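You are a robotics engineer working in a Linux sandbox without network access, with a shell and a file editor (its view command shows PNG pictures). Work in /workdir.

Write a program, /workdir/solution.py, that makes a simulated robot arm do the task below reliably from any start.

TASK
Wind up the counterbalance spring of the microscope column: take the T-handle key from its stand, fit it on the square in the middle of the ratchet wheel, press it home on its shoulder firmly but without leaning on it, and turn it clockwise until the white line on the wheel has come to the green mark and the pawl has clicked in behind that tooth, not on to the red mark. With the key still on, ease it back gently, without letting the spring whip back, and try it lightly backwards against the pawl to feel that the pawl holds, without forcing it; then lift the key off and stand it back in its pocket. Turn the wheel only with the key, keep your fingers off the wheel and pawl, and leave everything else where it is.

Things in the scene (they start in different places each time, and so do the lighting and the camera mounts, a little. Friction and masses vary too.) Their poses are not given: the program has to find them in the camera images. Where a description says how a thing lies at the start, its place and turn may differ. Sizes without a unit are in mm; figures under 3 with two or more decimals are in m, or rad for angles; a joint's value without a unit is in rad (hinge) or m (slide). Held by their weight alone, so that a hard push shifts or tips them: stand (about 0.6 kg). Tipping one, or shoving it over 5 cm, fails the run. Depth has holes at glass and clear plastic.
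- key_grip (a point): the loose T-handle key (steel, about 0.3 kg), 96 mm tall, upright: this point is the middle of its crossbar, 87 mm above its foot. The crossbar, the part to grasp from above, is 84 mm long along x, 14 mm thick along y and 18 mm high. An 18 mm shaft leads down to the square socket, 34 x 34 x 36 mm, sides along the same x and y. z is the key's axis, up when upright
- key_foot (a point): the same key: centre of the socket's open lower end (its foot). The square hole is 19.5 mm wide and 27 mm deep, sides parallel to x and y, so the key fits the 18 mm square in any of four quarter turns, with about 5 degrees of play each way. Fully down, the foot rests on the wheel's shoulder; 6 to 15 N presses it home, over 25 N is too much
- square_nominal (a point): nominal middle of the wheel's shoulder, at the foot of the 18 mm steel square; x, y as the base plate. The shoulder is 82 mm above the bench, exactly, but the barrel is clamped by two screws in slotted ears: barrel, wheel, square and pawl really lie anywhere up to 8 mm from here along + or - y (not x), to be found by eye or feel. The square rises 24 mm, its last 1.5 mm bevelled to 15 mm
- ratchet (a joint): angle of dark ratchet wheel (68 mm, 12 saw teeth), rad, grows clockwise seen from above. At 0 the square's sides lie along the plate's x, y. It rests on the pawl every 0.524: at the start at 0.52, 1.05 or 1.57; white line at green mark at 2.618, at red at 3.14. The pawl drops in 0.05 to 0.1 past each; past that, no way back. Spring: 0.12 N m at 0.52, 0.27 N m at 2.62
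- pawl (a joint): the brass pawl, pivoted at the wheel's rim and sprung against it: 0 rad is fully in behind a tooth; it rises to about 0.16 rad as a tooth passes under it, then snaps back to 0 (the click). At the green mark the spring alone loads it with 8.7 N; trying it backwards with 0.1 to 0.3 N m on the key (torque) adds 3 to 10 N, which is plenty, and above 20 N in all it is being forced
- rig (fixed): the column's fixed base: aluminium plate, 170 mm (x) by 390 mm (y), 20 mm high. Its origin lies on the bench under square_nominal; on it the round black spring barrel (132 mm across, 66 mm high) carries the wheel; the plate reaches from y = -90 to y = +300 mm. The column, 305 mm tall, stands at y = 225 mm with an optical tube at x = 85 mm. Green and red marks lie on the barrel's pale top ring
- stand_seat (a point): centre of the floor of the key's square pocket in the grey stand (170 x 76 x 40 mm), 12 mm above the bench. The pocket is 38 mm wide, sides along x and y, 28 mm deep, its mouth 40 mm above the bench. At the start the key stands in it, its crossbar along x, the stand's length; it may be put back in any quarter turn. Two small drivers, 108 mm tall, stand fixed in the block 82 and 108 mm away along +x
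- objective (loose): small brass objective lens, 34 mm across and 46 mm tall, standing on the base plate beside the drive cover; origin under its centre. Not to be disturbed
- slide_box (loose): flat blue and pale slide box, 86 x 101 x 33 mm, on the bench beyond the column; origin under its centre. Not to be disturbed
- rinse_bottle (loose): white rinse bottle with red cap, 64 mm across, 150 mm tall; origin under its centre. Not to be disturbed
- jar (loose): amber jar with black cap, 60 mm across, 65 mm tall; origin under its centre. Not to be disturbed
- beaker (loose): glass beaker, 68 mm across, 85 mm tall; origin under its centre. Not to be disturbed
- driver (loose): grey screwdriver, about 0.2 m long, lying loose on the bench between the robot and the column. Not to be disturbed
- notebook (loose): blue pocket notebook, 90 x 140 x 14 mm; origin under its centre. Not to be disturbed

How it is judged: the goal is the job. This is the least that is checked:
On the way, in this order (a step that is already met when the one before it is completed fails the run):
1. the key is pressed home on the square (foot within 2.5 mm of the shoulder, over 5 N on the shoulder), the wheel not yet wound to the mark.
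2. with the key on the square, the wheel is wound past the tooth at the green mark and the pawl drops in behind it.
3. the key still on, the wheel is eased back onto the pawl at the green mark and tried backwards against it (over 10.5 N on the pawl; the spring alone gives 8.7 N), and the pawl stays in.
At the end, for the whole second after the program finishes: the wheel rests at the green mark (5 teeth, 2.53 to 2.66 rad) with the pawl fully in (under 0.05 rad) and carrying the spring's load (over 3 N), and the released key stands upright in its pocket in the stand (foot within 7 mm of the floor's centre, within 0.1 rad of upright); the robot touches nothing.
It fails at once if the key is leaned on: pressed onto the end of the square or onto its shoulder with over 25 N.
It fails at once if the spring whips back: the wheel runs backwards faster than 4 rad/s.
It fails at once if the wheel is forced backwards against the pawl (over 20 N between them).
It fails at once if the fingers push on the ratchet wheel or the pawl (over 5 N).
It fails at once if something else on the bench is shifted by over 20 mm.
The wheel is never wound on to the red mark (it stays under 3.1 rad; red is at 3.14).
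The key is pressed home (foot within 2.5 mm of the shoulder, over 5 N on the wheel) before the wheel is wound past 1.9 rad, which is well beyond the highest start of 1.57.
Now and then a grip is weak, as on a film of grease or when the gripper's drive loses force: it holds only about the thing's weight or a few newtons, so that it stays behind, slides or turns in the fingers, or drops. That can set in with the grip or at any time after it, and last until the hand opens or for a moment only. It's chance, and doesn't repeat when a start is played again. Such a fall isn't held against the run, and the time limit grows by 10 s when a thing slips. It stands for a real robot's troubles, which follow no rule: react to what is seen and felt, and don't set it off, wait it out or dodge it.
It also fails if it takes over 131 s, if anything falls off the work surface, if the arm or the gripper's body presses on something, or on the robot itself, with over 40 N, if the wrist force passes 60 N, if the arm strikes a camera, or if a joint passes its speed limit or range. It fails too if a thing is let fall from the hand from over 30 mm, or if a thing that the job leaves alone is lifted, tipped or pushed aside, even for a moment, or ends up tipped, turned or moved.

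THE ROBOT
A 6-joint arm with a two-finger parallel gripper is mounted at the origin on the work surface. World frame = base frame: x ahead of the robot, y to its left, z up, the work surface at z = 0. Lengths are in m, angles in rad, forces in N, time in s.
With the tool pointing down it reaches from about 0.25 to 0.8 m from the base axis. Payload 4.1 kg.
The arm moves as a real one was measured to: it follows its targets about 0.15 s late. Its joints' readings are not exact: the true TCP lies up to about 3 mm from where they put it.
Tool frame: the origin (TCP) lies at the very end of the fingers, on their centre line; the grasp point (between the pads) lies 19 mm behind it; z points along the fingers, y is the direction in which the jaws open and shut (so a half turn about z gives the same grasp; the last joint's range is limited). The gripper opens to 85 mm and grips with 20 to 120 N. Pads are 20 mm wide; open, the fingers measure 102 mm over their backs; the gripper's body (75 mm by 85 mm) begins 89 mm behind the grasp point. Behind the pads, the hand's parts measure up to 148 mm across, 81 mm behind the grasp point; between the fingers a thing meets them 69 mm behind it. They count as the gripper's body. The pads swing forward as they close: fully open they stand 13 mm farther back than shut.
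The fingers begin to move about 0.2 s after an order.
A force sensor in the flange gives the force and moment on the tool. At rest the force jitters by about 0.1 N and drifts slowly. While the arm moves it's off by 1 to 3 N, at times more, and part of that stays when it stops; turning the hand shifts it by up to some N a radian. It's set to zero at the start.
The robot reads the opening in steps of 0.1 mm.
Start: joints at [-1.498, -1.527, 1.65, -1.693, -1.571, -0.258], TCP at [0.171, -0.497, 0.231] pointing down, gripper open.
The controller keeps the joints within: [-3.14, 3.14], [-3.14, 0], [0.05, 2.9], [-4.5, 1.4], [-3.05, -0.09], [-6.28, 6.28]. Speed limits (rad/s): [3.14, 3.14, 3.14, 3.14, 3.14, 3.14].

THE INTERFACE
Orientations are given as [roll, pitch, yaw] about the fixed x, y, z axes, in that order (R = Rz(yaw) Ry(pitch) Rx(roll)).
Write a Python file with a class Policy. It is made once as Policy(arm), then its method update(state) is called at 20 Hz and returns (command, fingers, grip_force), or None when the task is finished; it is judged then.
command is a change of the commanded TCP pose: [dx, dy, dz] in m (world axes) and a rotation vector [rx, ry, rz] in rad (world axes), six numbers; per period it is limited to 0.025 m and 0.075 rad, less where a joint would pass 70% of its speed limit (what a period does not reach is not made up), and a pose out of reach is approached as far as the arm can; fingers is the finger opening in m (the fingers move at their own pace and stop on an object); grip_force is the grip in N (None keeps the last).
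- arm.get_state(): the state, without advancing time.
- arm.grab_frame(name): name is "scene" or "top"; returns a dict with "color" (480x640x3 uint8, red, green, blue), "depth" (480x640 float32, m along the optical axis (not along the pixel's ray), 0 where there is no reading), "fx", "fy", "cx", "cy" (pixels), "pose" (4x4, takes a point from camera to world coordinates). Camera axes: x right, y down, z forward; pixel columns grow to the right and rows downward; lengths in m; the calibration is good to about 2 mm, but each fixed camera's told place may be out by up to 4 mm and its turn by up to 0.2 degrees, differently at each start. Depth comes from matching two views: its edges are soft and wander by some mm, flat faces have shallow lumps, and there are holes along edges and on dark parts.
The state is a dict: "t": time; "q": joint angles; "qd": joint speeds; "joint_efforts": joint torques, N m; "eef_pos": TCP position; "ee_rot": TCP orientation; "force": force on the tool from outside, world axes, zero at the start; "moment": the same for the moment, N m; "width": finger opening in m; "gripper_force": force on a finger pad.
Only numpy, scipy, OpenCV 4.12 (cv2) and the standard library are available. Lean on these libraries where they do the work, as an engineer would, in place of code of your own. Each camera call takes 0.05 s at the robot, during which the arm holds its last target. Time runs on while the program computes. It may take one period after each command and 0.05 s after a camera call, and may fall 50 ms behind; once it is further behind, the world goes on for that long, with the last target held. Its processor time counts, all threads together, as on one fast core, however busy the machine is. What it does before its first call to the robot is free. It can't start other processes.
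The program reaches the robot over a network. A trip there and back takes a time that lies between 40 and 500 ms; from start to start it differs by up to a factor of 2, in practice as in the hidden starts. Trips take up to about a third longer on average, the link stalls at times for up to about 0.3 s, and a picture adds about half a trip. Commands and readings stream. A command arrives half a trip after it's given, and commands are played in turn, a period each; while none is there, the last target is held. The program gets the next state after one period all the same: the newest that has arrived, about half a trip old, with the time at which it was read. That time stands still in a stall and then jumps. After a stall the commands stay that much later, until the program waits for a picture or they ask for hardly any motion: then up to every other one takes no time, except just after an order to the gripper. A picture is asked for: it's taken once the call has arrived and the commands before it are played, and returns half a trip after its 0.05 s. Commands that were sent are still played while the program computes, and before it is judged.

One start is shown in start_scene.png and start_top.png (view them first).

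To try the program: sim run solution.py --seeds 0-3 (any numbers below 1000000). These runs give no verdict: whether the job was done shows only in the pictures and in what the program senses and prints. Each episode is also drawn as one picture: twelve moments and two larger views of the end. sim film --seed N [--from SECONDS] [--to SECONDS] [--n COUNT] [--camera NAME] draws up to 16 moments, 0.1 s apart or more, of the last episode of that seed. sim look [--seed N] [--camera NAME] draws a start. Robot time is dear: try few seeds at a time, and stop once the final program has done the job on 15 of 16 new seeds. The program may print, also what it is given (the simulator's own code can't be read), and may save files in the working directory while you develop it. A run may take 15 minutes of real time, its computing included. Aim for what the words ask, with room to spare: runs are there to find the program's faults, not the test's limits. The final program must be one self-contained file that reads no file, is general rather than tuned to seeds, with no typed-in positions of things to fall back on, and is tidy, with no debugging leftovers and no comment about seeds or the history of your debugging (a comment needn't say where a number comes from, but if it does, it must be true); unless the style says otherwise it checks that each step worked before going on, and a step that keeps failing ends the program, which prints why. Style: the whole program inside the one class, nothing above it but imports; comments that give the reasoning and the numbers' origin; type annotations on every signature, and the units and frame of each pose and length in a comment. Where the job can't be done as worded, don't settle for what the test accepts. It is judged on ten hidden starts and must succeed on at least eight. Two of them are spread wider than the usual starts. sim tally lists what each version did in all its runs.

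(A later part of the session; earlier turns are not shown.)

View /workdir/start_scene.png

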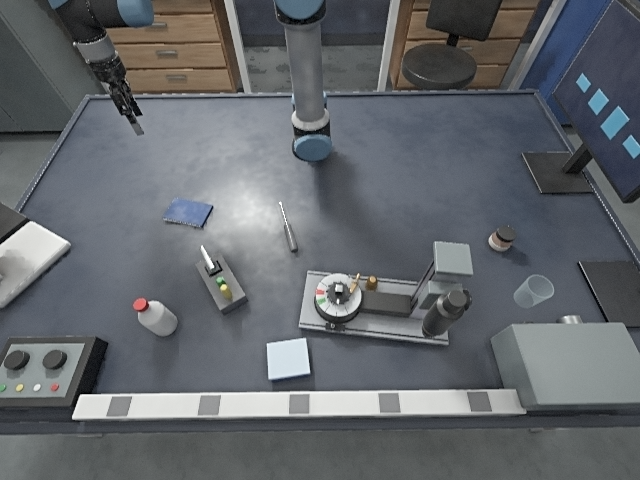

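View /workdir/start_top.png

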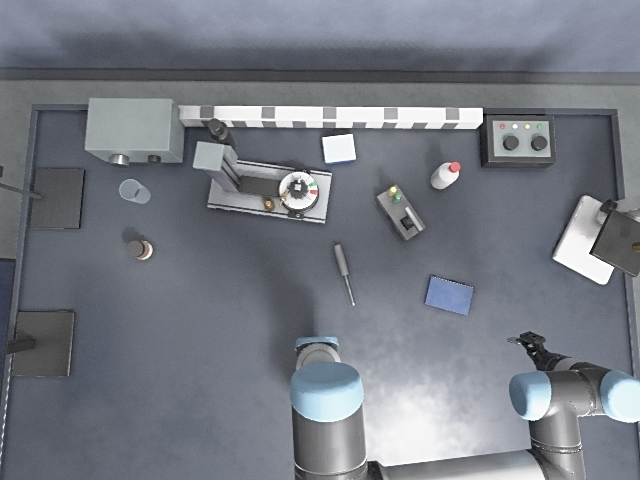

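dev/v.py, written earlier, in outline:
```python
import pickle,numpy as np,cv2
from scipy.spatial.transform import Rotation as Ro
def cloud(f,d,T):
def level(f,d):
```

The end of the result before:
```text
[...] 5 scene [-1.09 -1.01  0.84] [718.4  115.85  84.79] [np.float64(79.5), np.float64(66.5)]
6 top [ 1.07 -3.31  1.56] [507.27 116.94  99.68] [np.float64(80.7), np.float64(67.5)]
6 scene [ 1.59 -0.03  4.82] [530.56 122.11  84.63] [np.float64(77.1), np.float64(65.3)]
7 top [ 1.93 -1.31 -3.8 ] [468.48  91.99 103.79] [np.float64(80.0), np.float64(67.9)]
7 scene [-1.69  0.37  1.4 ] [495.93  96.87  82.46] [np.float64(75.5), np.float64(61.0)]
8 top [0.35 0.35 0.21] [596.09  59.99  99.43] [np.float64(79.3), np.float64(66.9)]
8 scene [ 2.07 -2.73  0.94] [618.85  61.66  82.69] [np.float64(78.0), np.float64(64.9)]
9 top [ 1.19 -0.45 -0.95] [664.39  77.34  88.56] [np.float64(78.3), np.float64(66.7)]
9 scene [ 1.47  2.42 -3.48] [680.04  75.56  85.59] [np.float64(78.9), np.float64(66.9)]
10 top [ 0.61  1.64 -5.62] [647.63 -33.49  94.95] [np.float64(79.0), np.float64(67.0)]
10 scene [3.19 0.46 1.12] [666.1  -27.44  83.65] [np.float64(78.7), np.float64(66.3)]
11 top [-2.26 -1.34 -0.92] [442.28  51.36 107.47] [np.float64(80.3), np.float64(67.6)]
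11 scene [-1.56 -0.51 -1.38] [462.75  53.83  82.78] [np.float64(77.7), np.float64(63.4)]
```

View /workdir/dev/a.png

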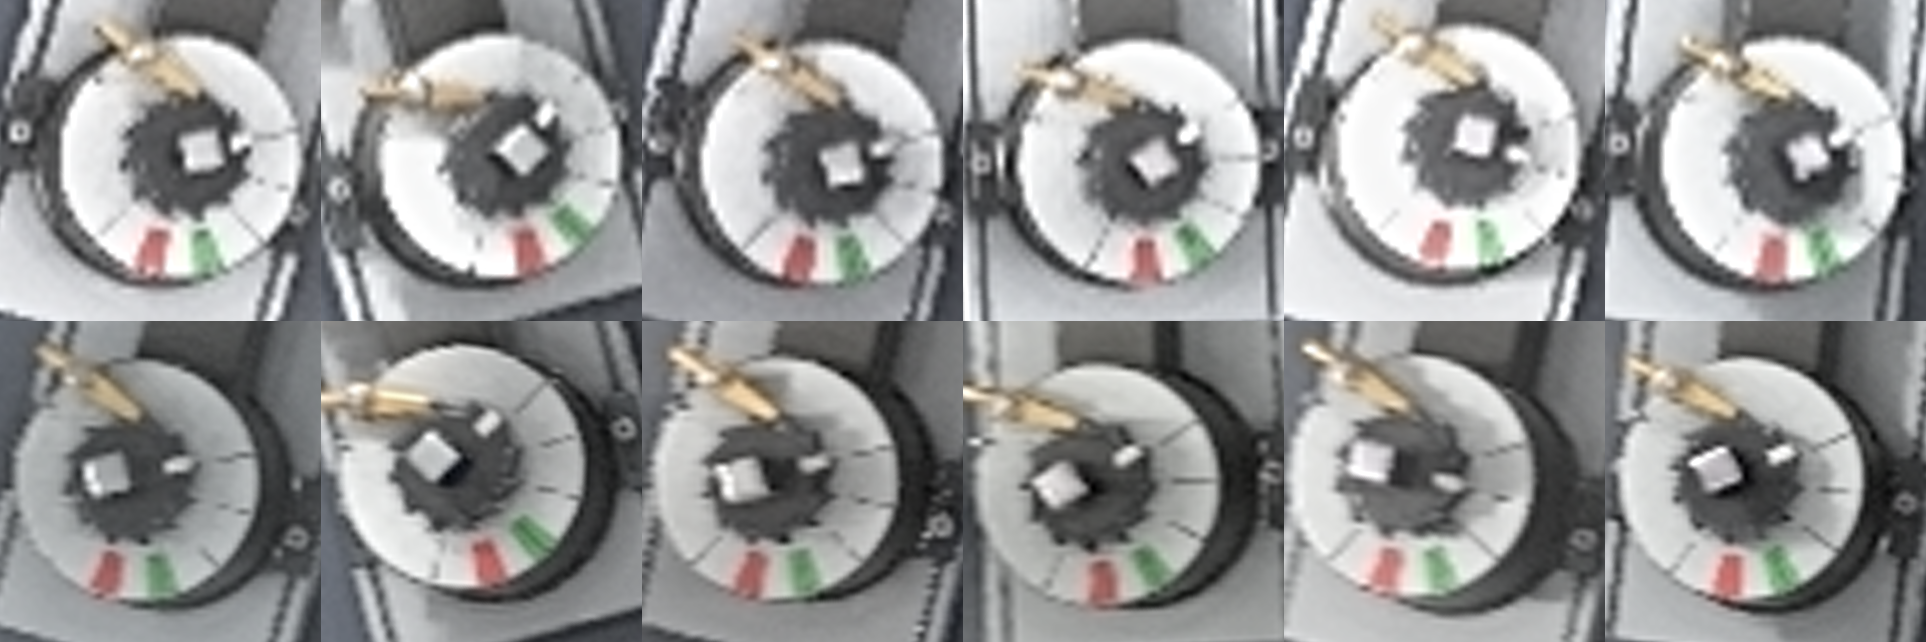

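```bash
cd /workdir; cat > dev/v2.py <<'E'
from v import *
rows=[]
for k in range(6):
    fr=pickle.load(open(f'dev/fr{k}.pkl','rb')); row=[]; c=None
    for n in fr:
        f=fr[n][0]; d=np.median([g['depth'] for g in fr[n]],0); T,c0=level(f,d); P=cloud(f,d,T)
        if c is None:
            m=((abs(P[...,2]-.104)<.012)&(P[...,0]>.3)&(P[...,0]<.8)&(P[...,1]<-.08)&(P[...,1]>-.4)).astype('u1')
            N,l,s,_=cv2.connectedComponentsWithStats(m)
            best=max(range(1,N),key=lambda i: (np.ptp(P[l==i][:,0])>.06)*s[i,4]*(np.linalg.svd(P[l==i][:,:2]-P[l==i][:,:2].mean(0))[1][-1]/np.sqrt(s[i,4])<.007))
            c=P[l==best].mean(0); print(c)
        z=np.clip(P[...,2]/0.13*255,0,255).astype(np.uint8);z=cv2.applyColorMap(z,cv2.COLORMAP_TURBO); z[d==0]=0
        row+=[ortho(f,f['color'],T,c,.108,.08,.0005)[...,::-1],ortho(f,z,T,c,.108,.08,.0005)]
    rows.append(np.vstack(row))
cv2.imwrite('dev/a.png',np.hstack(rows))
E
python3 dev/v2.py
```

View /workdir/dev/a.png

```text
[ 0.6  -0.16  0.1 ]
[ 0.59 -0.3   0.1 ]
[ 0.54 -0.28  0.1 ]
[ 0.56 -0.25  0.1 ]
[ 0.5 -0.2  0.1]
[ 0.57 -0.34  0.1 ]
```

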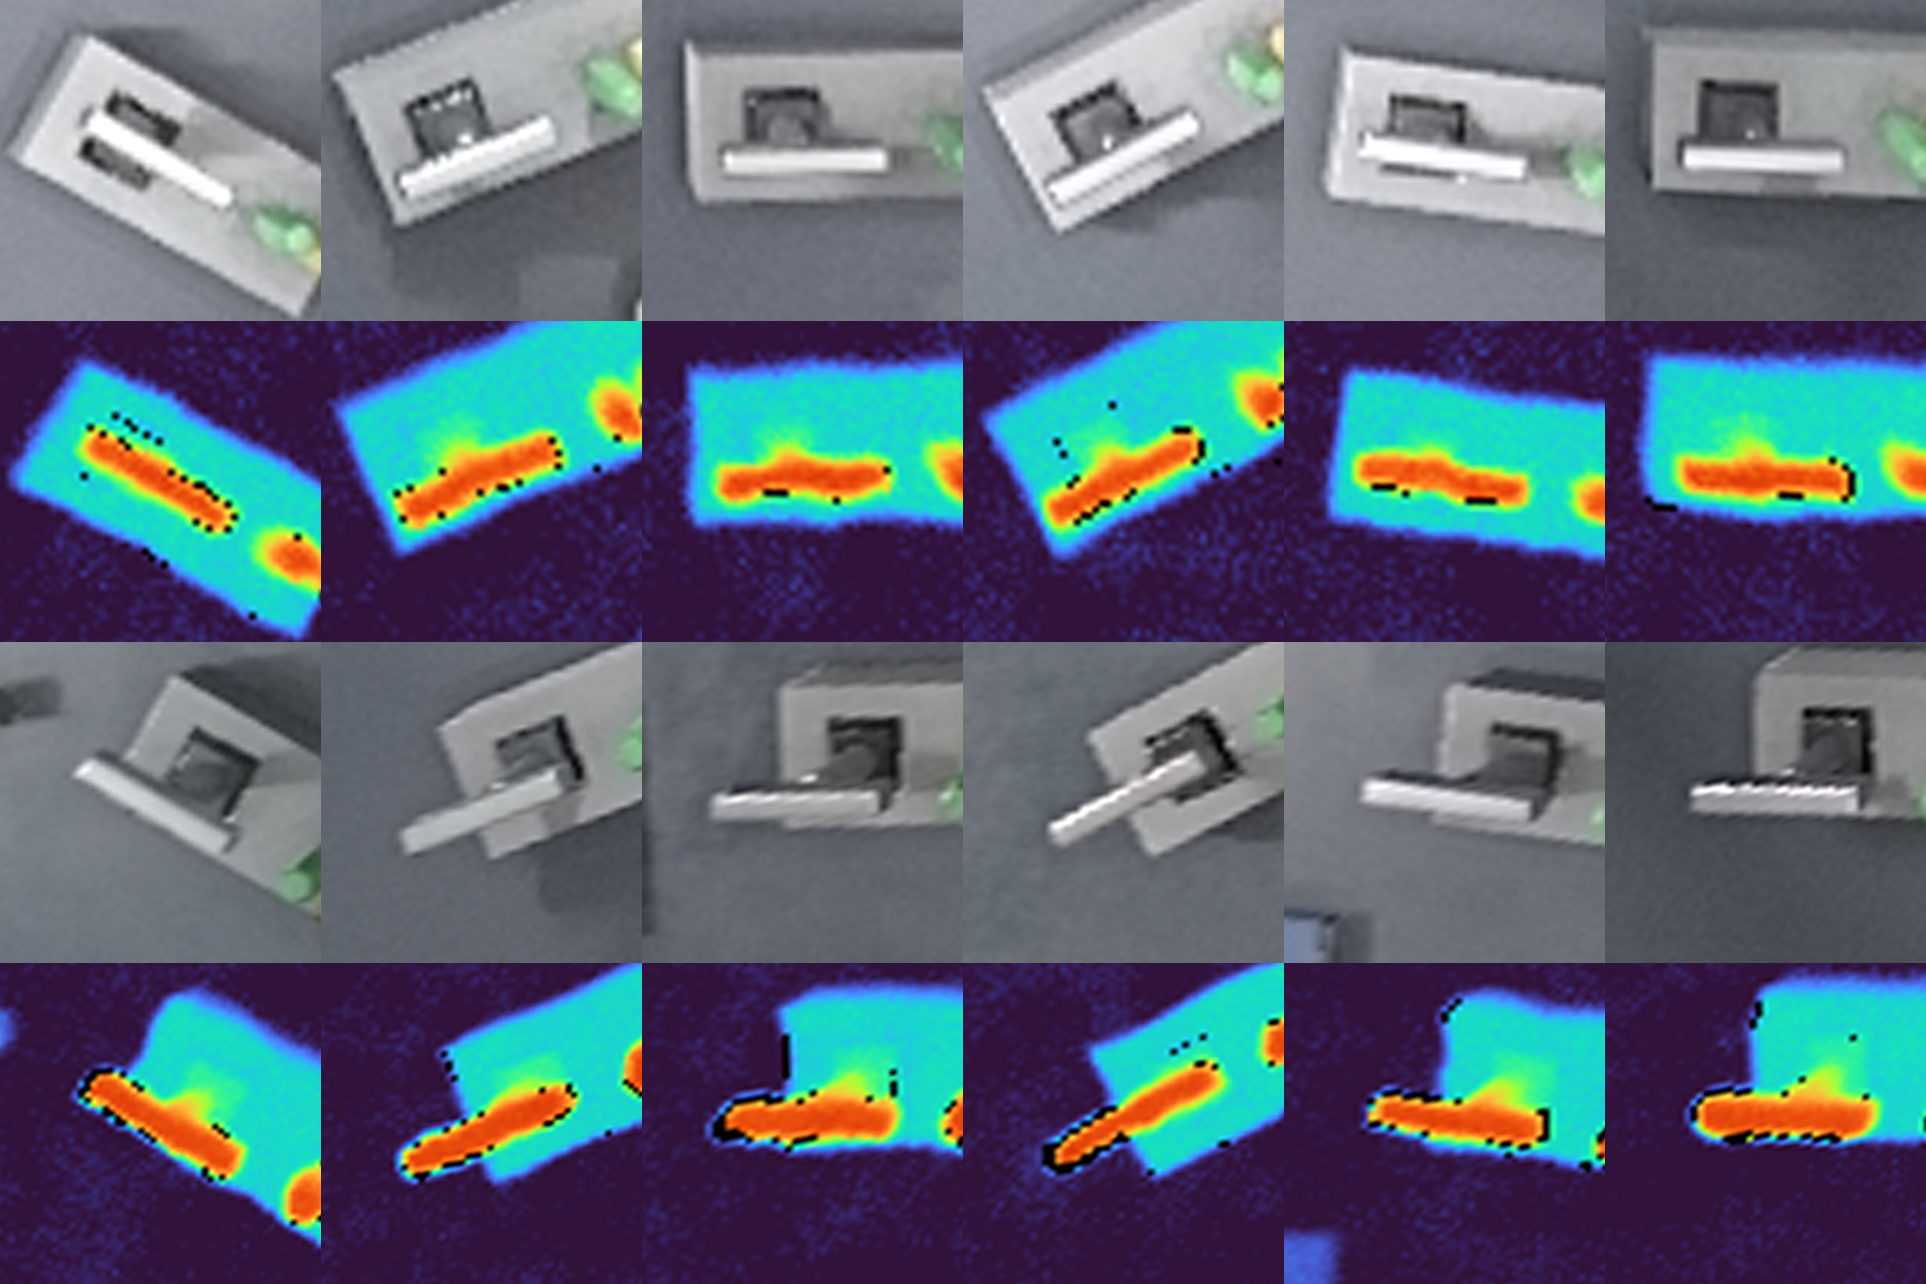

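```bash
cd /workdir; cat > dev/vis.py <<'E'
import numpy as np, cv2
from scipy import ndimage, optimize
from scipy.spatial.transform import Rotation
class V:
    def __init__(self): self.cameras={}
    @staticmethod
    def rot2(a): return np.array([[np.cos(a),-np.sin(a)],[np.sin(a),np.cos(a)]])
    @staticmethod
    def wrap(a,p=2*np.pi): return (a+p/2)%p-p/2
    def view(self,name,f):
        d=f['depth']; v,u=np.mgrid[:480,:640]
        local=np.dstack([(u-f['cx'])/f['fx']*d,(v-f['cy'])/f['fy']*d,d])
        if name not in self.cameras:
            T=f['pose'].copy(); some=local[::3,::3][d[::3,::3]>0]
            for band in (.015,.005):
                P=some@T[:3,:3].T+T[:3,3]; P=P[(abs(P[:,2])<band)&(np.hypot(P[:,0],P[:,1])<.85)&(P[:,0]>0)]
                a,b,c=np.linalg.lstsq(np.c_[P[:,:2]-T[:2,3],np.ones(len(P))],P[:,2],rcond=None)[0]
                T[:3,:3]=Rotation.from_rotvec([-b,a,0]).as_matrix()@T[:3,:3]; T[2,3]-=c
            self.cameras[name]=T
        T=self.cameras[name]; P=local@T[:3,:3].T+T[:3,3]
        col=f['color'].astype(np.float32)
        return dict(f,pose=T,points=P[(d>0)&(np.hypot(P[...,0],P[...,1])<.9)&(P[...,2]>.008)],height=np.where(d>0,P[...,2],0),grey=col.mean(2),color=col)
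    def sample(self,view,img,xy,z):
        T=view['pose']; p=(np.c_[xy,np.broadcast_to(z,len(xy))]-T[:3,3])@T[:3,:3]
        return ndimage.map_coordinates(img,[p[:,1]/p[:,2]*view['fy']+view['cy'],p[:,0]/p[:,2]*view['fx']+view['cx']],order=1,mode='nearest')
    @staticmethod
    def box(x0,x1,w,step=.002):
        xs=np.arange(x0+step,x1-step/2,step); xs+=(x0+x1)/2-xs.mean(); ys=np.arange(step,w-step/2,step); ys-=ys.mean()
        return np.array([[x,s*w/2,0,s] for x in xs for s in(-1,1)]+[[x,y,s,0] for y in ys for x,s in((x0,-1),(x1,1))])
    def fit(self,view,img,outline,z,guess,gap,reach=.003):
        inner,outer=outline[:,:2]-gap*outline[:,2:],outline[:,:2]+gap*outline[:,2:]
        both=np.r_[inner,outer]; sign=np.repeat([1.,-1.],len(inner))/len(inner)
        cost=lambda p:-sign@self.sample(view,img,both@self.rot2(p[2]).T+p[:2],z)
        guess=np.array(guess); size=np.abs(outline[:,:2]).max()
        simplex=guess+np.r_[np.zeros((1,3)),np.diag([reach,reach,min(reach/size,.1)])]
        r=optimize.minimize(cost,guess,method='Nelder-Mead',options=dict(initial_simplex=simplex,xatol=1e-4,fatol=np.inf))
        return r.x,-r.fun
    CELL=.004
    def raster(self,view,lo,hi):
        P=view['points']; P=P[(P[:,2]>lo)&(P[:,2]<hi)]
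        g=np.zeros((451,451),np.float32); i=np.round((P[:,:2]+.9)/self.CELL).astype(int); g[i[:,0],i[:,1]]=1
        return g
    def rig(self,view):
        r=np.hypot(*np.mgrid[-22:23,-22:23])*self.CELL
        ring=((r>.038)&(r<.064))*1.; out=((r>.072)&(r<.088))*1.; hub=(r<.03)*1.
        s=cv2.filter2D(self.raster(view,.060,.073),-1,ring/ring.sum()-out/out.sum()-.5*hub/hub.sum())+cv2.filter2D(self.raster(view,.073,.11),-1,.5*hub/hub.sum())
        c=np.array(np.unravel_index(s.argmax(),s.shape))*self.CELL-.9
        a=np.linspace(0,2*np.pi,120,endpoint=False); n=np.c_[np.cos(a),np.sin(a)]
        red,green,blue=np.moveaxis(view['color'],2,0)
        ga=a[ndimage.uniform_filter1d(self.sample(view,green-np.maximum(red,blue),c+.052*n,.066),5,mode='wrap').argmax()]
        yaw=ga+np.pi/3
        h=np.clip(view['height'],.002,.018)
        pl,ps=self.fit(view,h,self.box(-.3,.09,.17,.004),.01,[*c,yaw-np.pi/2],.005,.006)
        yaw2=pl[2]+np.pi/2
        ringp,rs=self.fit(view,view['grey'],np.c_[.063*n,n],.066,[*c,0],.002)
        wl=[self.sample(view,view['grey'],ringp[:2]+np.outer(np.linspace(.022,.03,5),[np.cos(b),np.sin(b)]),.08).mean() for b in yaw2+np.pi/2-np.arange(7)*np.pi/6]
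        k=1+int(np.argmax(wl[1:]))
        sq,ss=self.fit(view,view['grey'],self.box(-.008,.008,.016),.106,[*ringp[:2],yaw2-k*np.pi/6],.002,.002)
        print('  ',round(s.max(),2),c*1e3,'ring',ringp[:2]*1e3,round(rs),'sq-ring',(sq[:2]-ringp[:2])*1e3,round(ss),'yaw',np.degrees(self.wrap(np.array([yaw,yaw2,sq[2]+k*np.pi/6]))),k,np.round(wl), self.rot2(-yaw2)@(ringp[:2]-pl[:2])*1e3)
        return ringp[:2],sq[:2]
    def key(self,view):
        g=self.raster(view,.098,.118); g=cv2.morphologyEx(g,cv2.MORPH_CLOSE,np.ones((2,2)),anchor=(0,0)) if 0 else g
        lab,n=ndimage.label(g,np.ones((3,3))); st=self.raster(view,.034,.047); best=[]
        for i,sl in enumerate(ndimage.find_objects(lab)):
            xy=(np.argwhere(lab[sl]==i+1)+[sl[0].start,sl[1].start])*self.CELL-.9
            if len(xy)<30: continue
            c=xy.mean(0); _,s,vt=np.linalg.svd(xy-c,full_matrices=False); L,W=s*np.sqrt(12/len(xy))
            ij=np.round((c+.9)/self.CELL).astype(int)
            sup=st[ij[0]-10:ij[0]+11,ij[1]-10:ij[1]+11].mean()
            if .07<L<.105 and W<.03: best.append((sup,L,W,c,np.arctan2(vt[0,1],vt[0,0])))
        sup,L,W,c,yaw=max(best,key=lambda b:b[0])
        P=view['points']; Q=P[(abs(P[:,2]-.04)<.006)&(np.linalg.norm(P[:,:2]-c,axis=1)<.13)]
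        Q=(Q[:,:2]-c)@self.rot2(yaw); Q=Q[abs(Q[:,1])<.038]
        if Q[:,0].mean()<0: yaw+=np.pi
        bar,bs=self.fit(view,view['grey'],self.box(-.0415,.0415,.013),.108,[*c,yaw],.002)
        h=np.clip(view['height'],.008,.032)
        sp,ss=self.fit(view,h,self.box(-.04,.13,.076,.004),.025,bar,.005,.005)
        pk,pks=self.fit(view,-view['grey'],self.box(-.019,.019,.038),.04,bar,.002)
        print('   key',len(best),np.array([sup,L*1e3,W*1e3]),bar[:2]*1e3,round(bs),'coarse',(c-bar[:2])*1e3,'yaw',np.degrees(self.wrap(np.array([yaw,bar[2],sp[2]]))),'stand',self.rot2(-bar[2])@(sp[:2]-bar[:2])*1e3,'pocket',self.rot2(-bar[2])@(pk[:2]-bar[:2])*1e3)
        return bar
if __name__=='__main__':
    import pickle,time
    np.set_printoptions(precision=1,suppress=True,linewidth=220)
    for k in range(12):
        fr=pickle.load(open(f'dev/fr{k}.pkl','rb')); o=V(); R=[]
        for n in fr:
            v=o.view(n,fr[n][0]); r,s=o.rig(v); b=o.key(v); R.append(np.r_[r-b[:2],s-b[:2],s])
        print(k,'DIFF',(R[0]-R[1])*1e3)
E
time python3 dev/vis.py
```

```text
   1.25 [644.  92.] ring [647.7  89.2] 47 sq-ring [-3.7  1. ] 102 yaw [-15.  -16.6 -22.4] 2 [ 87.  85. 203. 115. 144. 146. 124.] [1.5 4.5]
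   key 1 [ 0.5 75.1  9.7] [ 602.1 -158.4] 74 coarse [-1.3 -1.2] yaw [-29.6 -30.  -28.5] stand [-2.8 -0.8] pocket [-0.4  0. ]
   1.28 [640.  92.] ring [638.1  87.8] 35 sq-ring [ 1.8 -0.1] 83 yaw [-18.  -17.1 -15. ] 2 [ 77.  72. 178.  71.  83.  80.  96.] [-0.6  4.2]
   key 1 [ 0.5 78.6 14.9] [ 598.1 -160.4] 67 coarse [ 4.8 -0.6] yaw [-31.2 -30.1 -27.8] stand [-6.6 -3.6] pocket [-0.3  1.2]
0 DIFF [ 5.5 -0.5  0.   0.7  4.   2.6]
   1.17 [660. 112.] ring [662.6 114.4] 50 sq-ring [-4.1 -0.9] 94 yaw [18.  15.9 13.9] 2 [100.  87. 221. 116. 121. 105. 101.] [ 1.3 -5.7]
   key 1 [ 0.4 72.2 13.3] [ 591.1 -302.1] 65 coarse [-2.2 -2.7] yaw [22.9 21.5 22.7] stand [-3.9 -8.3] pocket [1.  0.5]
   1.33 [660. 112.] ring [659.2 109.6] 57 sq-ring [2.7 2. ] 93 yaw [15.  15.4 16.5] 2 [100. 104. 189.  82.  80.  75.  78.] [-1.6 -5.5]
   key 1 [ 0.6 83.6 14.9] [ 591.9 -308.4] 57 coarse [ 1.8 -0.1] yaw [24.9 21.8 22.8] stand [-1.5 -4.6] pocket [0.2 0.7]
1 DIFF [ 4.2 -1.5 -2.5 -4.4 -3.4  1.9]
   1.24 [632.  20.] ring [630.9  21.9] 47 sq-ring [-0.6 -4.1] 102 yaw [-15.  -13.7 -18.7] 2 [ 92. 109. 168.  74.  66.  80.  80.] [-2.6  8.8]
   key 1 [ 0.5 76.2 13.8] [ 538.5 -284.7] 58 coarse [-0.4  1.4] yaw [1.2 1.5 1. ] stand [-5.5 -3.6] pocket [-1.3  1.9]
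   1.3 [628.  20.] ring [623.2  16.7] 48 sq-ring [1.  1.8] 87 yaw [-18.  -14.1 -15.8] 2 [ 87.  88. 157.  67.  70.  74.  95.] [-1.4  5.8]
   key 1 [ 0.6 79.2 13.9] [ 532.8 -285.9] 67 coarse [5.7 1.1] yaw [-0.5  1.6  1.1] stand [-2.6 -3.4] pocket [-1.6 -0.2]
2 DIFF [ 2.1  4.   0.4 -1.8  6.2 -0.7]
   1.2 [584.  16.] ring [584.9  19.1] 43 sq-ring [-0.1 -3.2] 102 yaw [6.  2.6 3.4] 2 [132. 151. 221.  89.  82.  80.  85.] [-1.3 -1.2]
   key 1 [ 0.5 75.7 12.8] [ 565.2 -248.6] 51 coarse [ 0.4 -0.5] yaw [25.2 27.9 27.3] stand [-3.4 -3.9] pocket [-0.4  2. ]
   1.23 [588.  20.] ring [583.1  15. ] 44 sq-ring [2.4 1.8] 94 yaw [-3.   2.8  5.4] 2 [ 88.  80. 181.  64.  67.  75.  82.] [-1.7 -6.5]
   key 1 [ 0.6 84.4 11.8] [ 565.9 -247.7] 83 coarse [4.1 1.7] yaw [27.9 27.6 27.5] stand [-2.1 -2.2] pocket [-0.3  0.3]
3 DIFF [ 2.6  5.   0.2  0.  -0.6 -0.8]
   1.2 [556. 192.] ring [553.1 192.9] 59 sq-ring [ 1.6 -1.9] 109 yaw [-15.  -14.7 -16.4] 3 [102. 114.  79. 206.  98. 106. 122.] [-3.9  7.8]
   key 1 [ 0.6 79.2  9.8] [ 501.7 -198. ] 72 coarse [ 0.7 -0. ] yaw [-9.6 -7.7 -8.3] stand [-2.6 -2.3] pocket [ 1.1 -1.6]
   1.25 [552. 196.] ring [552.3 195.3] 45 sq-ring [ 1.9 -3.2] 91 yaw [-15.  -14.4 -12.6] 3 [117.  99.  72. 182.  98. 108. 115.] [-1.6  8.1]
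   key 2 [ 0.6 77.  12.9] [ 502.4 -199.2] 74 coarse [ 4.  -0.5] yaw [-5.5 -7.8 -6.7] stand [-1.1 -3.6] pocket [ 0.2 -0.2]
4 DIFF [ 1.5 -3.7  1.2 -2.4  0.5 -1.1]
   1.22 [704. 116.] ring [701.2 116.8] 60 sq-ring [ 1.7 -1.7] 101 yaw [-9.  -7.3 -5.6] 2 [103. 104. 221.  71.  67.  84.  96.] [-4.7 -2.5]
   key 1 [ 0.5 78.6 12.5] [ 567.4 -336.7] 65 coarse [2.1 0.2] yaw [-3.6 -2.2 -2.1] stand [-5.1 -3.3] pocket [-1.5  1.4]
   1.36 [708. 116.] ring [704.  115.7] 53 sq-ring [3.  1.6] 106 yaw [-9.  -7.  -2.6] 2 [ 85.  93. 213.  57.  58.  87.  98.] [-1.6 -4.3]
   key 1 [ 0.6 83.2 15.9] [ 571. -336.] 107 coarse [ 2.4 -0.8] yaw [-1.9 -0.7 -2.3] stand [-3.1 -4.7] pocket [0.2 0.2]
5 DIFF [ 0.7  1.8 -0.6 -1.5 -4.2 -2.2]
   1.23 [512. 124.] ring [508.  121.6] 44 sq-ring [ 2.4 -0.9] 94 yaw [-6.  -4.1 -3.2] 1 [ 78. 179.  75.  72.  91.  97.  95.] [-3.5 -8.7]
   key 1 [ 0.5 78.4 16.3] [ 511.9 -456.1] 69 coarse [1.7 1.2] yaw [17.2 18.7 15.2] stand [-4.9 -4.7] pocket [-0.3 -0.6]
   1.22 [516. 120.] ring [514.3 122.4] 39 sq-ring [ 3.2 -4.1] 84 yaw [-6.  -3.8 -1.2] 1 [ 91. 162.  70.  75.  74.  84.  92.] [-2.2 -5. ]
   key 2 [ 0.6 77.9 14.2] [ 517.5 -455.5] 108 coarse [4.3 2.6] yaw [19.9 18.6 17.8] stand [-1.9 -3.1] pocket [ 0.4 -1. ]
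6 DIFF [-0.7 -0.1 -1.5  3.1 -7.   2.5]
   1.29 [476.  96.] ring [474.3  98.7] 52 sq-ring [-1.6 -2.2] 95 yaw [-12.   -9.4 -10.1] 3 [108. 127. 112. 230.  85.  92.  86.] [-0.8  9.8]
   key 1 [ 0.5 73.  10.5] [ 624.  -322.9] 61 coarse [-4.   0.6] yaw [-5.4 -5.9 -5.3] stand [-1.8 -2.4] pocket [0.8 6.5]
   1.22 [480. 100.] ring [475.7  96.7] 37 sq-ring [3.5 0.1] 88 yaw [-12.   -9.9  -7.3] 3 [ 90.  92.  80. 162.  91.  88.  93.] [ -1.3 -10.1]
   key 1 [ 0.6 77.5 16.9] [ 628.1 -320.7] 58 coarse [ 4.  -0.3] yaw [-2.6 -5.6 -5.6] stand [-5.8 -4.9] pocket [0.1 0.4]
7 DIFF [ 2.7  4.2 -2.5  1.9 -6.5 -0.2]
   1.15 [604.  60.] ring [606.3  60.6] 43 sq-ring [-3.7 -1. ] 98 yaw [9.  9.9 8.7] 2 [ 91.  74. 201.  92.  97. 121. 109.] [ 1.8 -3.9]
   key 1 [ 0.5 73.5 13.1] [ 457.6 -284.2] 51 coarse [-1.6 -0.4] yaw [-10.9  -9.4  -9.4] stand [-0.9 -3. ] pocket [0.3 0.3]
   1.24 [604.  64.] ring [603.8  67.2] 37 sq-ring [ 1.3 -5.2] 94 yaw [ 9.   9.6 12.3] 2 [ 91. 113. 155.  71.  79.  89.  95.] [ 1.  -0.7]
   key 1 [ 0.6 84.1 16.3] [ 461.3 -280.2] 101 coarse [ 3.8 -0. ] yaw [ -9.9 -10.  -11.3] stand [-7.2  3.7] pocket [0.9 0.6]
8 DIFF [ 6.2 -2.7  1.2  1.5 -2.4 -2.5]
   1.16 [676.  80.] ring [675.3  79.2] 60 sq-ring [ 0.6 -2.6] 90 yaw [ 9.   9.7 11.2] 2 [127. 116. 243. 103.  77.  86.  99.] [-2.9 -1.2]
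   key 1 [ 0.5 79.4 12.2] [ 498.1 -322.6] 71 coarse [ 0.4 -2.3] yaw [-38.4 -39.9 -40.6] stand [-1.2 -1. ] pocket [ 1.4 -1.4]
   1.28 [668.  76.] ring [664.5  74.7] 56 sq-ring [1.5 2.2] 102 yaw [ 9.   9.6 11.5] 2 [ 99. 103. 214.  72.  63.  84.  88.] [-1.5 -2.6]
   key 1 [ 0.6 75.7 16.3] [ 489.5 -325.7] 48 coarse [1.6 0.9] yaw [-40.  -39.8 -39.5] stand [-3.2 -0.4] pocket [ 1.3 -1.8]
9 DIFF [ 2.2  1.5  1.2 -3.4  9.9 -0.3]
   1.2 [656. -36.] ring [655.2 -32.7] 43 sq-ring [-1.9 -2.5] 69 yaw [-15.  -12.1 -13.5] 2 [ 87.  83. 170.  81.  86.  81.  81.] [-1.4 -3. ]
   key 1 [ 0.5 80.  13. ] [ 569.9 -343.3] 52 coarse [3.9 1.2] yaw [-1.7 -2.2 -2.3] stand [-1.9 -2.8] pocket [0.6 3.5]
   1.28 [652. -28.] ring [650.5 -31.1] 33 sq-ring [1.5 2.2] 66 yaw [-12.  -12.  -13.2] 2 [ 82.  75. 149.  83.  82.  87. 102.] [-1.4 -8.3]
   key 1 [ 0.5 79.2 16.4] [ 570.1 -335.5] 53 coarse [3.2 1.6] yaw [ 0.8 -1.1  2.3] stand [-3.  -7.9] pocket [-0.4  0.4]
10 DIFF [ 5.   6.2  1.5  1.6  1.3 -6.2]
   1.2 [448.  56.] ring [444.1  55.8] 75 sq-ring [ 2. -2.] 108 yaw [-18.  -16.1 -18.5] 2 [110. 119. 208.  62.  95. 102. 108.] [-3.5  4. ]
   key 1 [ 0.5 79.4 15.1] [ 445.8 -391.4] 70 coarse [ 4.  -0.5] yaw [0.6 3.2 3.1] stand [-4.5 -4.7] pocket [1.7 1.1]
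   1.16 [448.  52.] ring [444.4  54.4] 53 sq-ring [ 4.3 -1.7] 90 yaw [-18.  -16.  -13.2] 2 [137. 107. 182.  65.  97. 111. 120.] [-1.7  4.5]
   key 1 [ 0.5 77.4 16.6] [ 447.  -391.7] 89 coarse [ 7.  -0.3] yaw [3.5 3.4 0.6] stand [-7.2  2.6] pocket [ 0.4 -0.7]
11 DIFF [ 0.9  1.1 -1.4  0.9 -2.6  1.1]

real	0m1.738s
user	0m2.216s
sys	0m0.104s
```

```bash
cd /workdir; cat > dev/v3.py <<'E'
from vis import *
import pickle,io,contextlib
from v import ortho
np.set_printoptions(precision=1,suppress=True,linewidth=220)
rows=[]
for k in range(12):
    fr=pickle.load(open(f'dev/fr{k}.pkl','rb')); o=V(); row=[]
    for n in fr:
        v=o.view(n,fr[n][0])
        with contextlib.redirect_stdout(io.StringIO()): r,s=o.rig(v); b=o.key(v)
        a=np.linspace(0,2*np.pi,120,endpoint=False); nn=np.c_[np.cos(a),np.sin(a)]
        out=[]
        for R in (.06,.061,.062,.063,.064,.065,.066):
            p,sc=o.fit(v,v['grey'],np.c_[R*nn,nn],.066,[*s,0],.002); out.append(f'{sc:.0f}:{(p[:2]-s)*1e3}')
        print(k,n,*out)
        if k<8:
          for c,z,h in ((s,.106,.024),(b[:2],.108,.048)):
            im=ortho(v,fr[n][0]['color'],v['pose'],c,z,h,h/120)[...,::-1].copy(); cv2.drawMarker(im,(120,120),(0,0,255)); row.append(im)
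    if k<8: rows.append(np.vstack(row))
cv2.imwrite('dev/a.png',np.hstack(rows))
E
python3 dev/v3.py
```

View /workdir/dev/a.png

```text
0 top 97:[0.6 0.3] 89:[0.9 0.3] 66:[1.1 0.7] 47:[ 3.9 -0.9] 41:[ 4.3 -3.1] 35:[6.4 0.1] 33:[7.2 2.1]
0 scene 64:[1.  1.1] 61:[0.5 1.1] 48:[-0.3  1.7] 35:[-1.8  0.1] 29:[-3.6  0.3] 27:[-4.3 -1.3] 26:[-5.3 -1.7]
1 top 93:[ 1.2 -0.3] 90:[ 1.1 -0. ] 70:[1.4 0.6] 49:[3.7 1.1] 41:[5.9 0.7] 31:[1.4 5.7] 26:[-3.7  4.7]
1 scene 85:[-0.7 -0.2] 90:[-1.3 -0.3] 77:[-1.7 -0.5] 57:[-2.6 -2. ] 44:[-2.   3.9] 38:[-1.9  5. ] 34:[-1.5  6.1]
2 top 97:[-0.   1.4] 94:[0.1 1.5] 72:[0.4 1.6] 49:[ 2.4 -0.7] 40:[ 2.2 -3. ] 35:[ 1.8 -4.7] 31:[ 3.1 -5.8]
2 scene 71:[1.4 0. ] 72:[ 0.6 -0.1] 62:[-0.2  0. ] 48:[-1.  -1.9] 40:[-2.3 -2.4] 35:[-4.  -1.6] 25:[-1.8  6.1]
3 top 98:[0.8 0.4] 91:[0.7 0.4] 67:[0.5 1.2] 43:[0.1 3.2] 40:[ 5.9 -0.4] 35:[6.5 1. ] 29:[6.7 3.1]
3 scene 70:[0.3 0.3] 65:[-0.7  0.1] 53:[-1.6 -0.2] 44:[-2.7 -1.5] 40:[-3.6 -2.4] 28:[-1.9  5.7] 23:[-0.5  7.2]
4 top 96:[0.6 0.8] 98:[0.5 1. ] 80:[-0.   1.4] 59:[-1.6  1.9] 49:[-4.   1.2] 41:[-0.   6.2] 38:[0.1 7.4]
4 scene 71:[-0.1  0.7] 70:[-0.9  0.8] 60:[-1.9  0.8] 45:[-1.9  3.1] 38:[-1.   5.2] 33:[-0.5  6.3] 29:[0.1 7.5]
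5 top 104:[0.5 0.9] 104:[0.5 1.2] 84:[0.2 1.4] 60:[-1.7  1.8] 40:[3.6 3.3] 37:[5.4 3.1] 37:[5.8 4.8]
5 scene 92:[-0.8  0. ] 90:[-1.5  0.1] 73:[-1.9 -0.1] 53:[-3.  -1.6] 39:[-0.8  5. ] 33:[-0.6  5.8] 27:[1.3 6.6]
6 top 89:[0.6 0.5] 81:[0.3 0.7] 60:[-0.9  0.4] 44:[-2.4  0.8] 31:[ 5.5 -0.4] 28:[ 6.4 -2.2] 26:[ 7.3 -2. ]
6 scene 66:[-1.8  1.3] 63:[-2.5  1.2] 53:[-3.6  0.8] 43:[-4.3 -0.6] 34:[-2.9  5.8] 35:[-7.  -1.5] 25:[-2.1  8.2]
7 top 110:[0.5 0.1] 110:[0.6 0.3] 86:[0.6 0.7] 52:[1.7 2. ] 41:[4.9 1.1] 35:[5.6 2.4] 31:[4.6 5.4]
7 scene 65:[-0.6  0.8] 61:[-1.4  0.8] 49:[-2.1  0.2] 38:[-3.1 -1. ] 33:[-5.3 -0.3] 24:[-0.9  6.9] 22:[-1.4  8.4]
8 top 89:[0.5 0.5] 83:[0.7 0.5] 62:[0.6 1.4] 43:[3.7 1. ] 39:[4.8 1.9] 34:[5.5 3.1] 29:[6.4 3.7]
8 scene 70:[-0.   1.6] 66:[-0.5  1.6] 52:[-1.2  1.5] 40:[-2. -1.] 36:[-3.6 -1.6] 34:[-4.3 -2.5] 32:[-5.2 -3.2]
9 top 95:[-0.2  0.8] 100:[0.  1.2] 86:[0.1 1.4] 60:[-0.6  2.6] 42:[3.5 1.4] 34:[5.2 0.6] 31:[5.4 3.7]
9 scene 86:[ 0.5 -0.4] 89:[-0.2 -0.5] 76:[-0.7 -0.7] 56:[-1.9 -1.9] 42:[-1.1  3.6] 36:[-1.   4.8] 31:[-1.   5.8]
10 top 81:[ 0.7 -0.3] 78:[ 0.8 -0. ] 62:[0.9 0.4] 43:[1.9 2.4] 33:[1.6 4.3] 27:[0.9 5.7] 29:[7.2 1.1]
10 scene 58:[0.5 0.5] 54:[0.  0.4] 41:[-0.8 -0.1] 33:[-1.4 -2.3] 29:[-4.1 -1.2] 19:[-0.6  6.6] 28:[-2.8 -6. ]
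11 top 99:[ 0.4 -0.2] 107:[0.  0.3] 94:[-0.6  0.9] 75:[-2.  2.] 60:[-2.3  3.2] 48:[-1.2  5.1] 42:[-0.5  6.5]
11 scene 72:[-2.  -0.5] 71:[-2.9 -0.4] 63:[-3.7  0.3] 53:[-4.3  1.7] 44:[-4.1  3.7] 38:[-3.8  5.3] 33:[-4.7  6.1]
```

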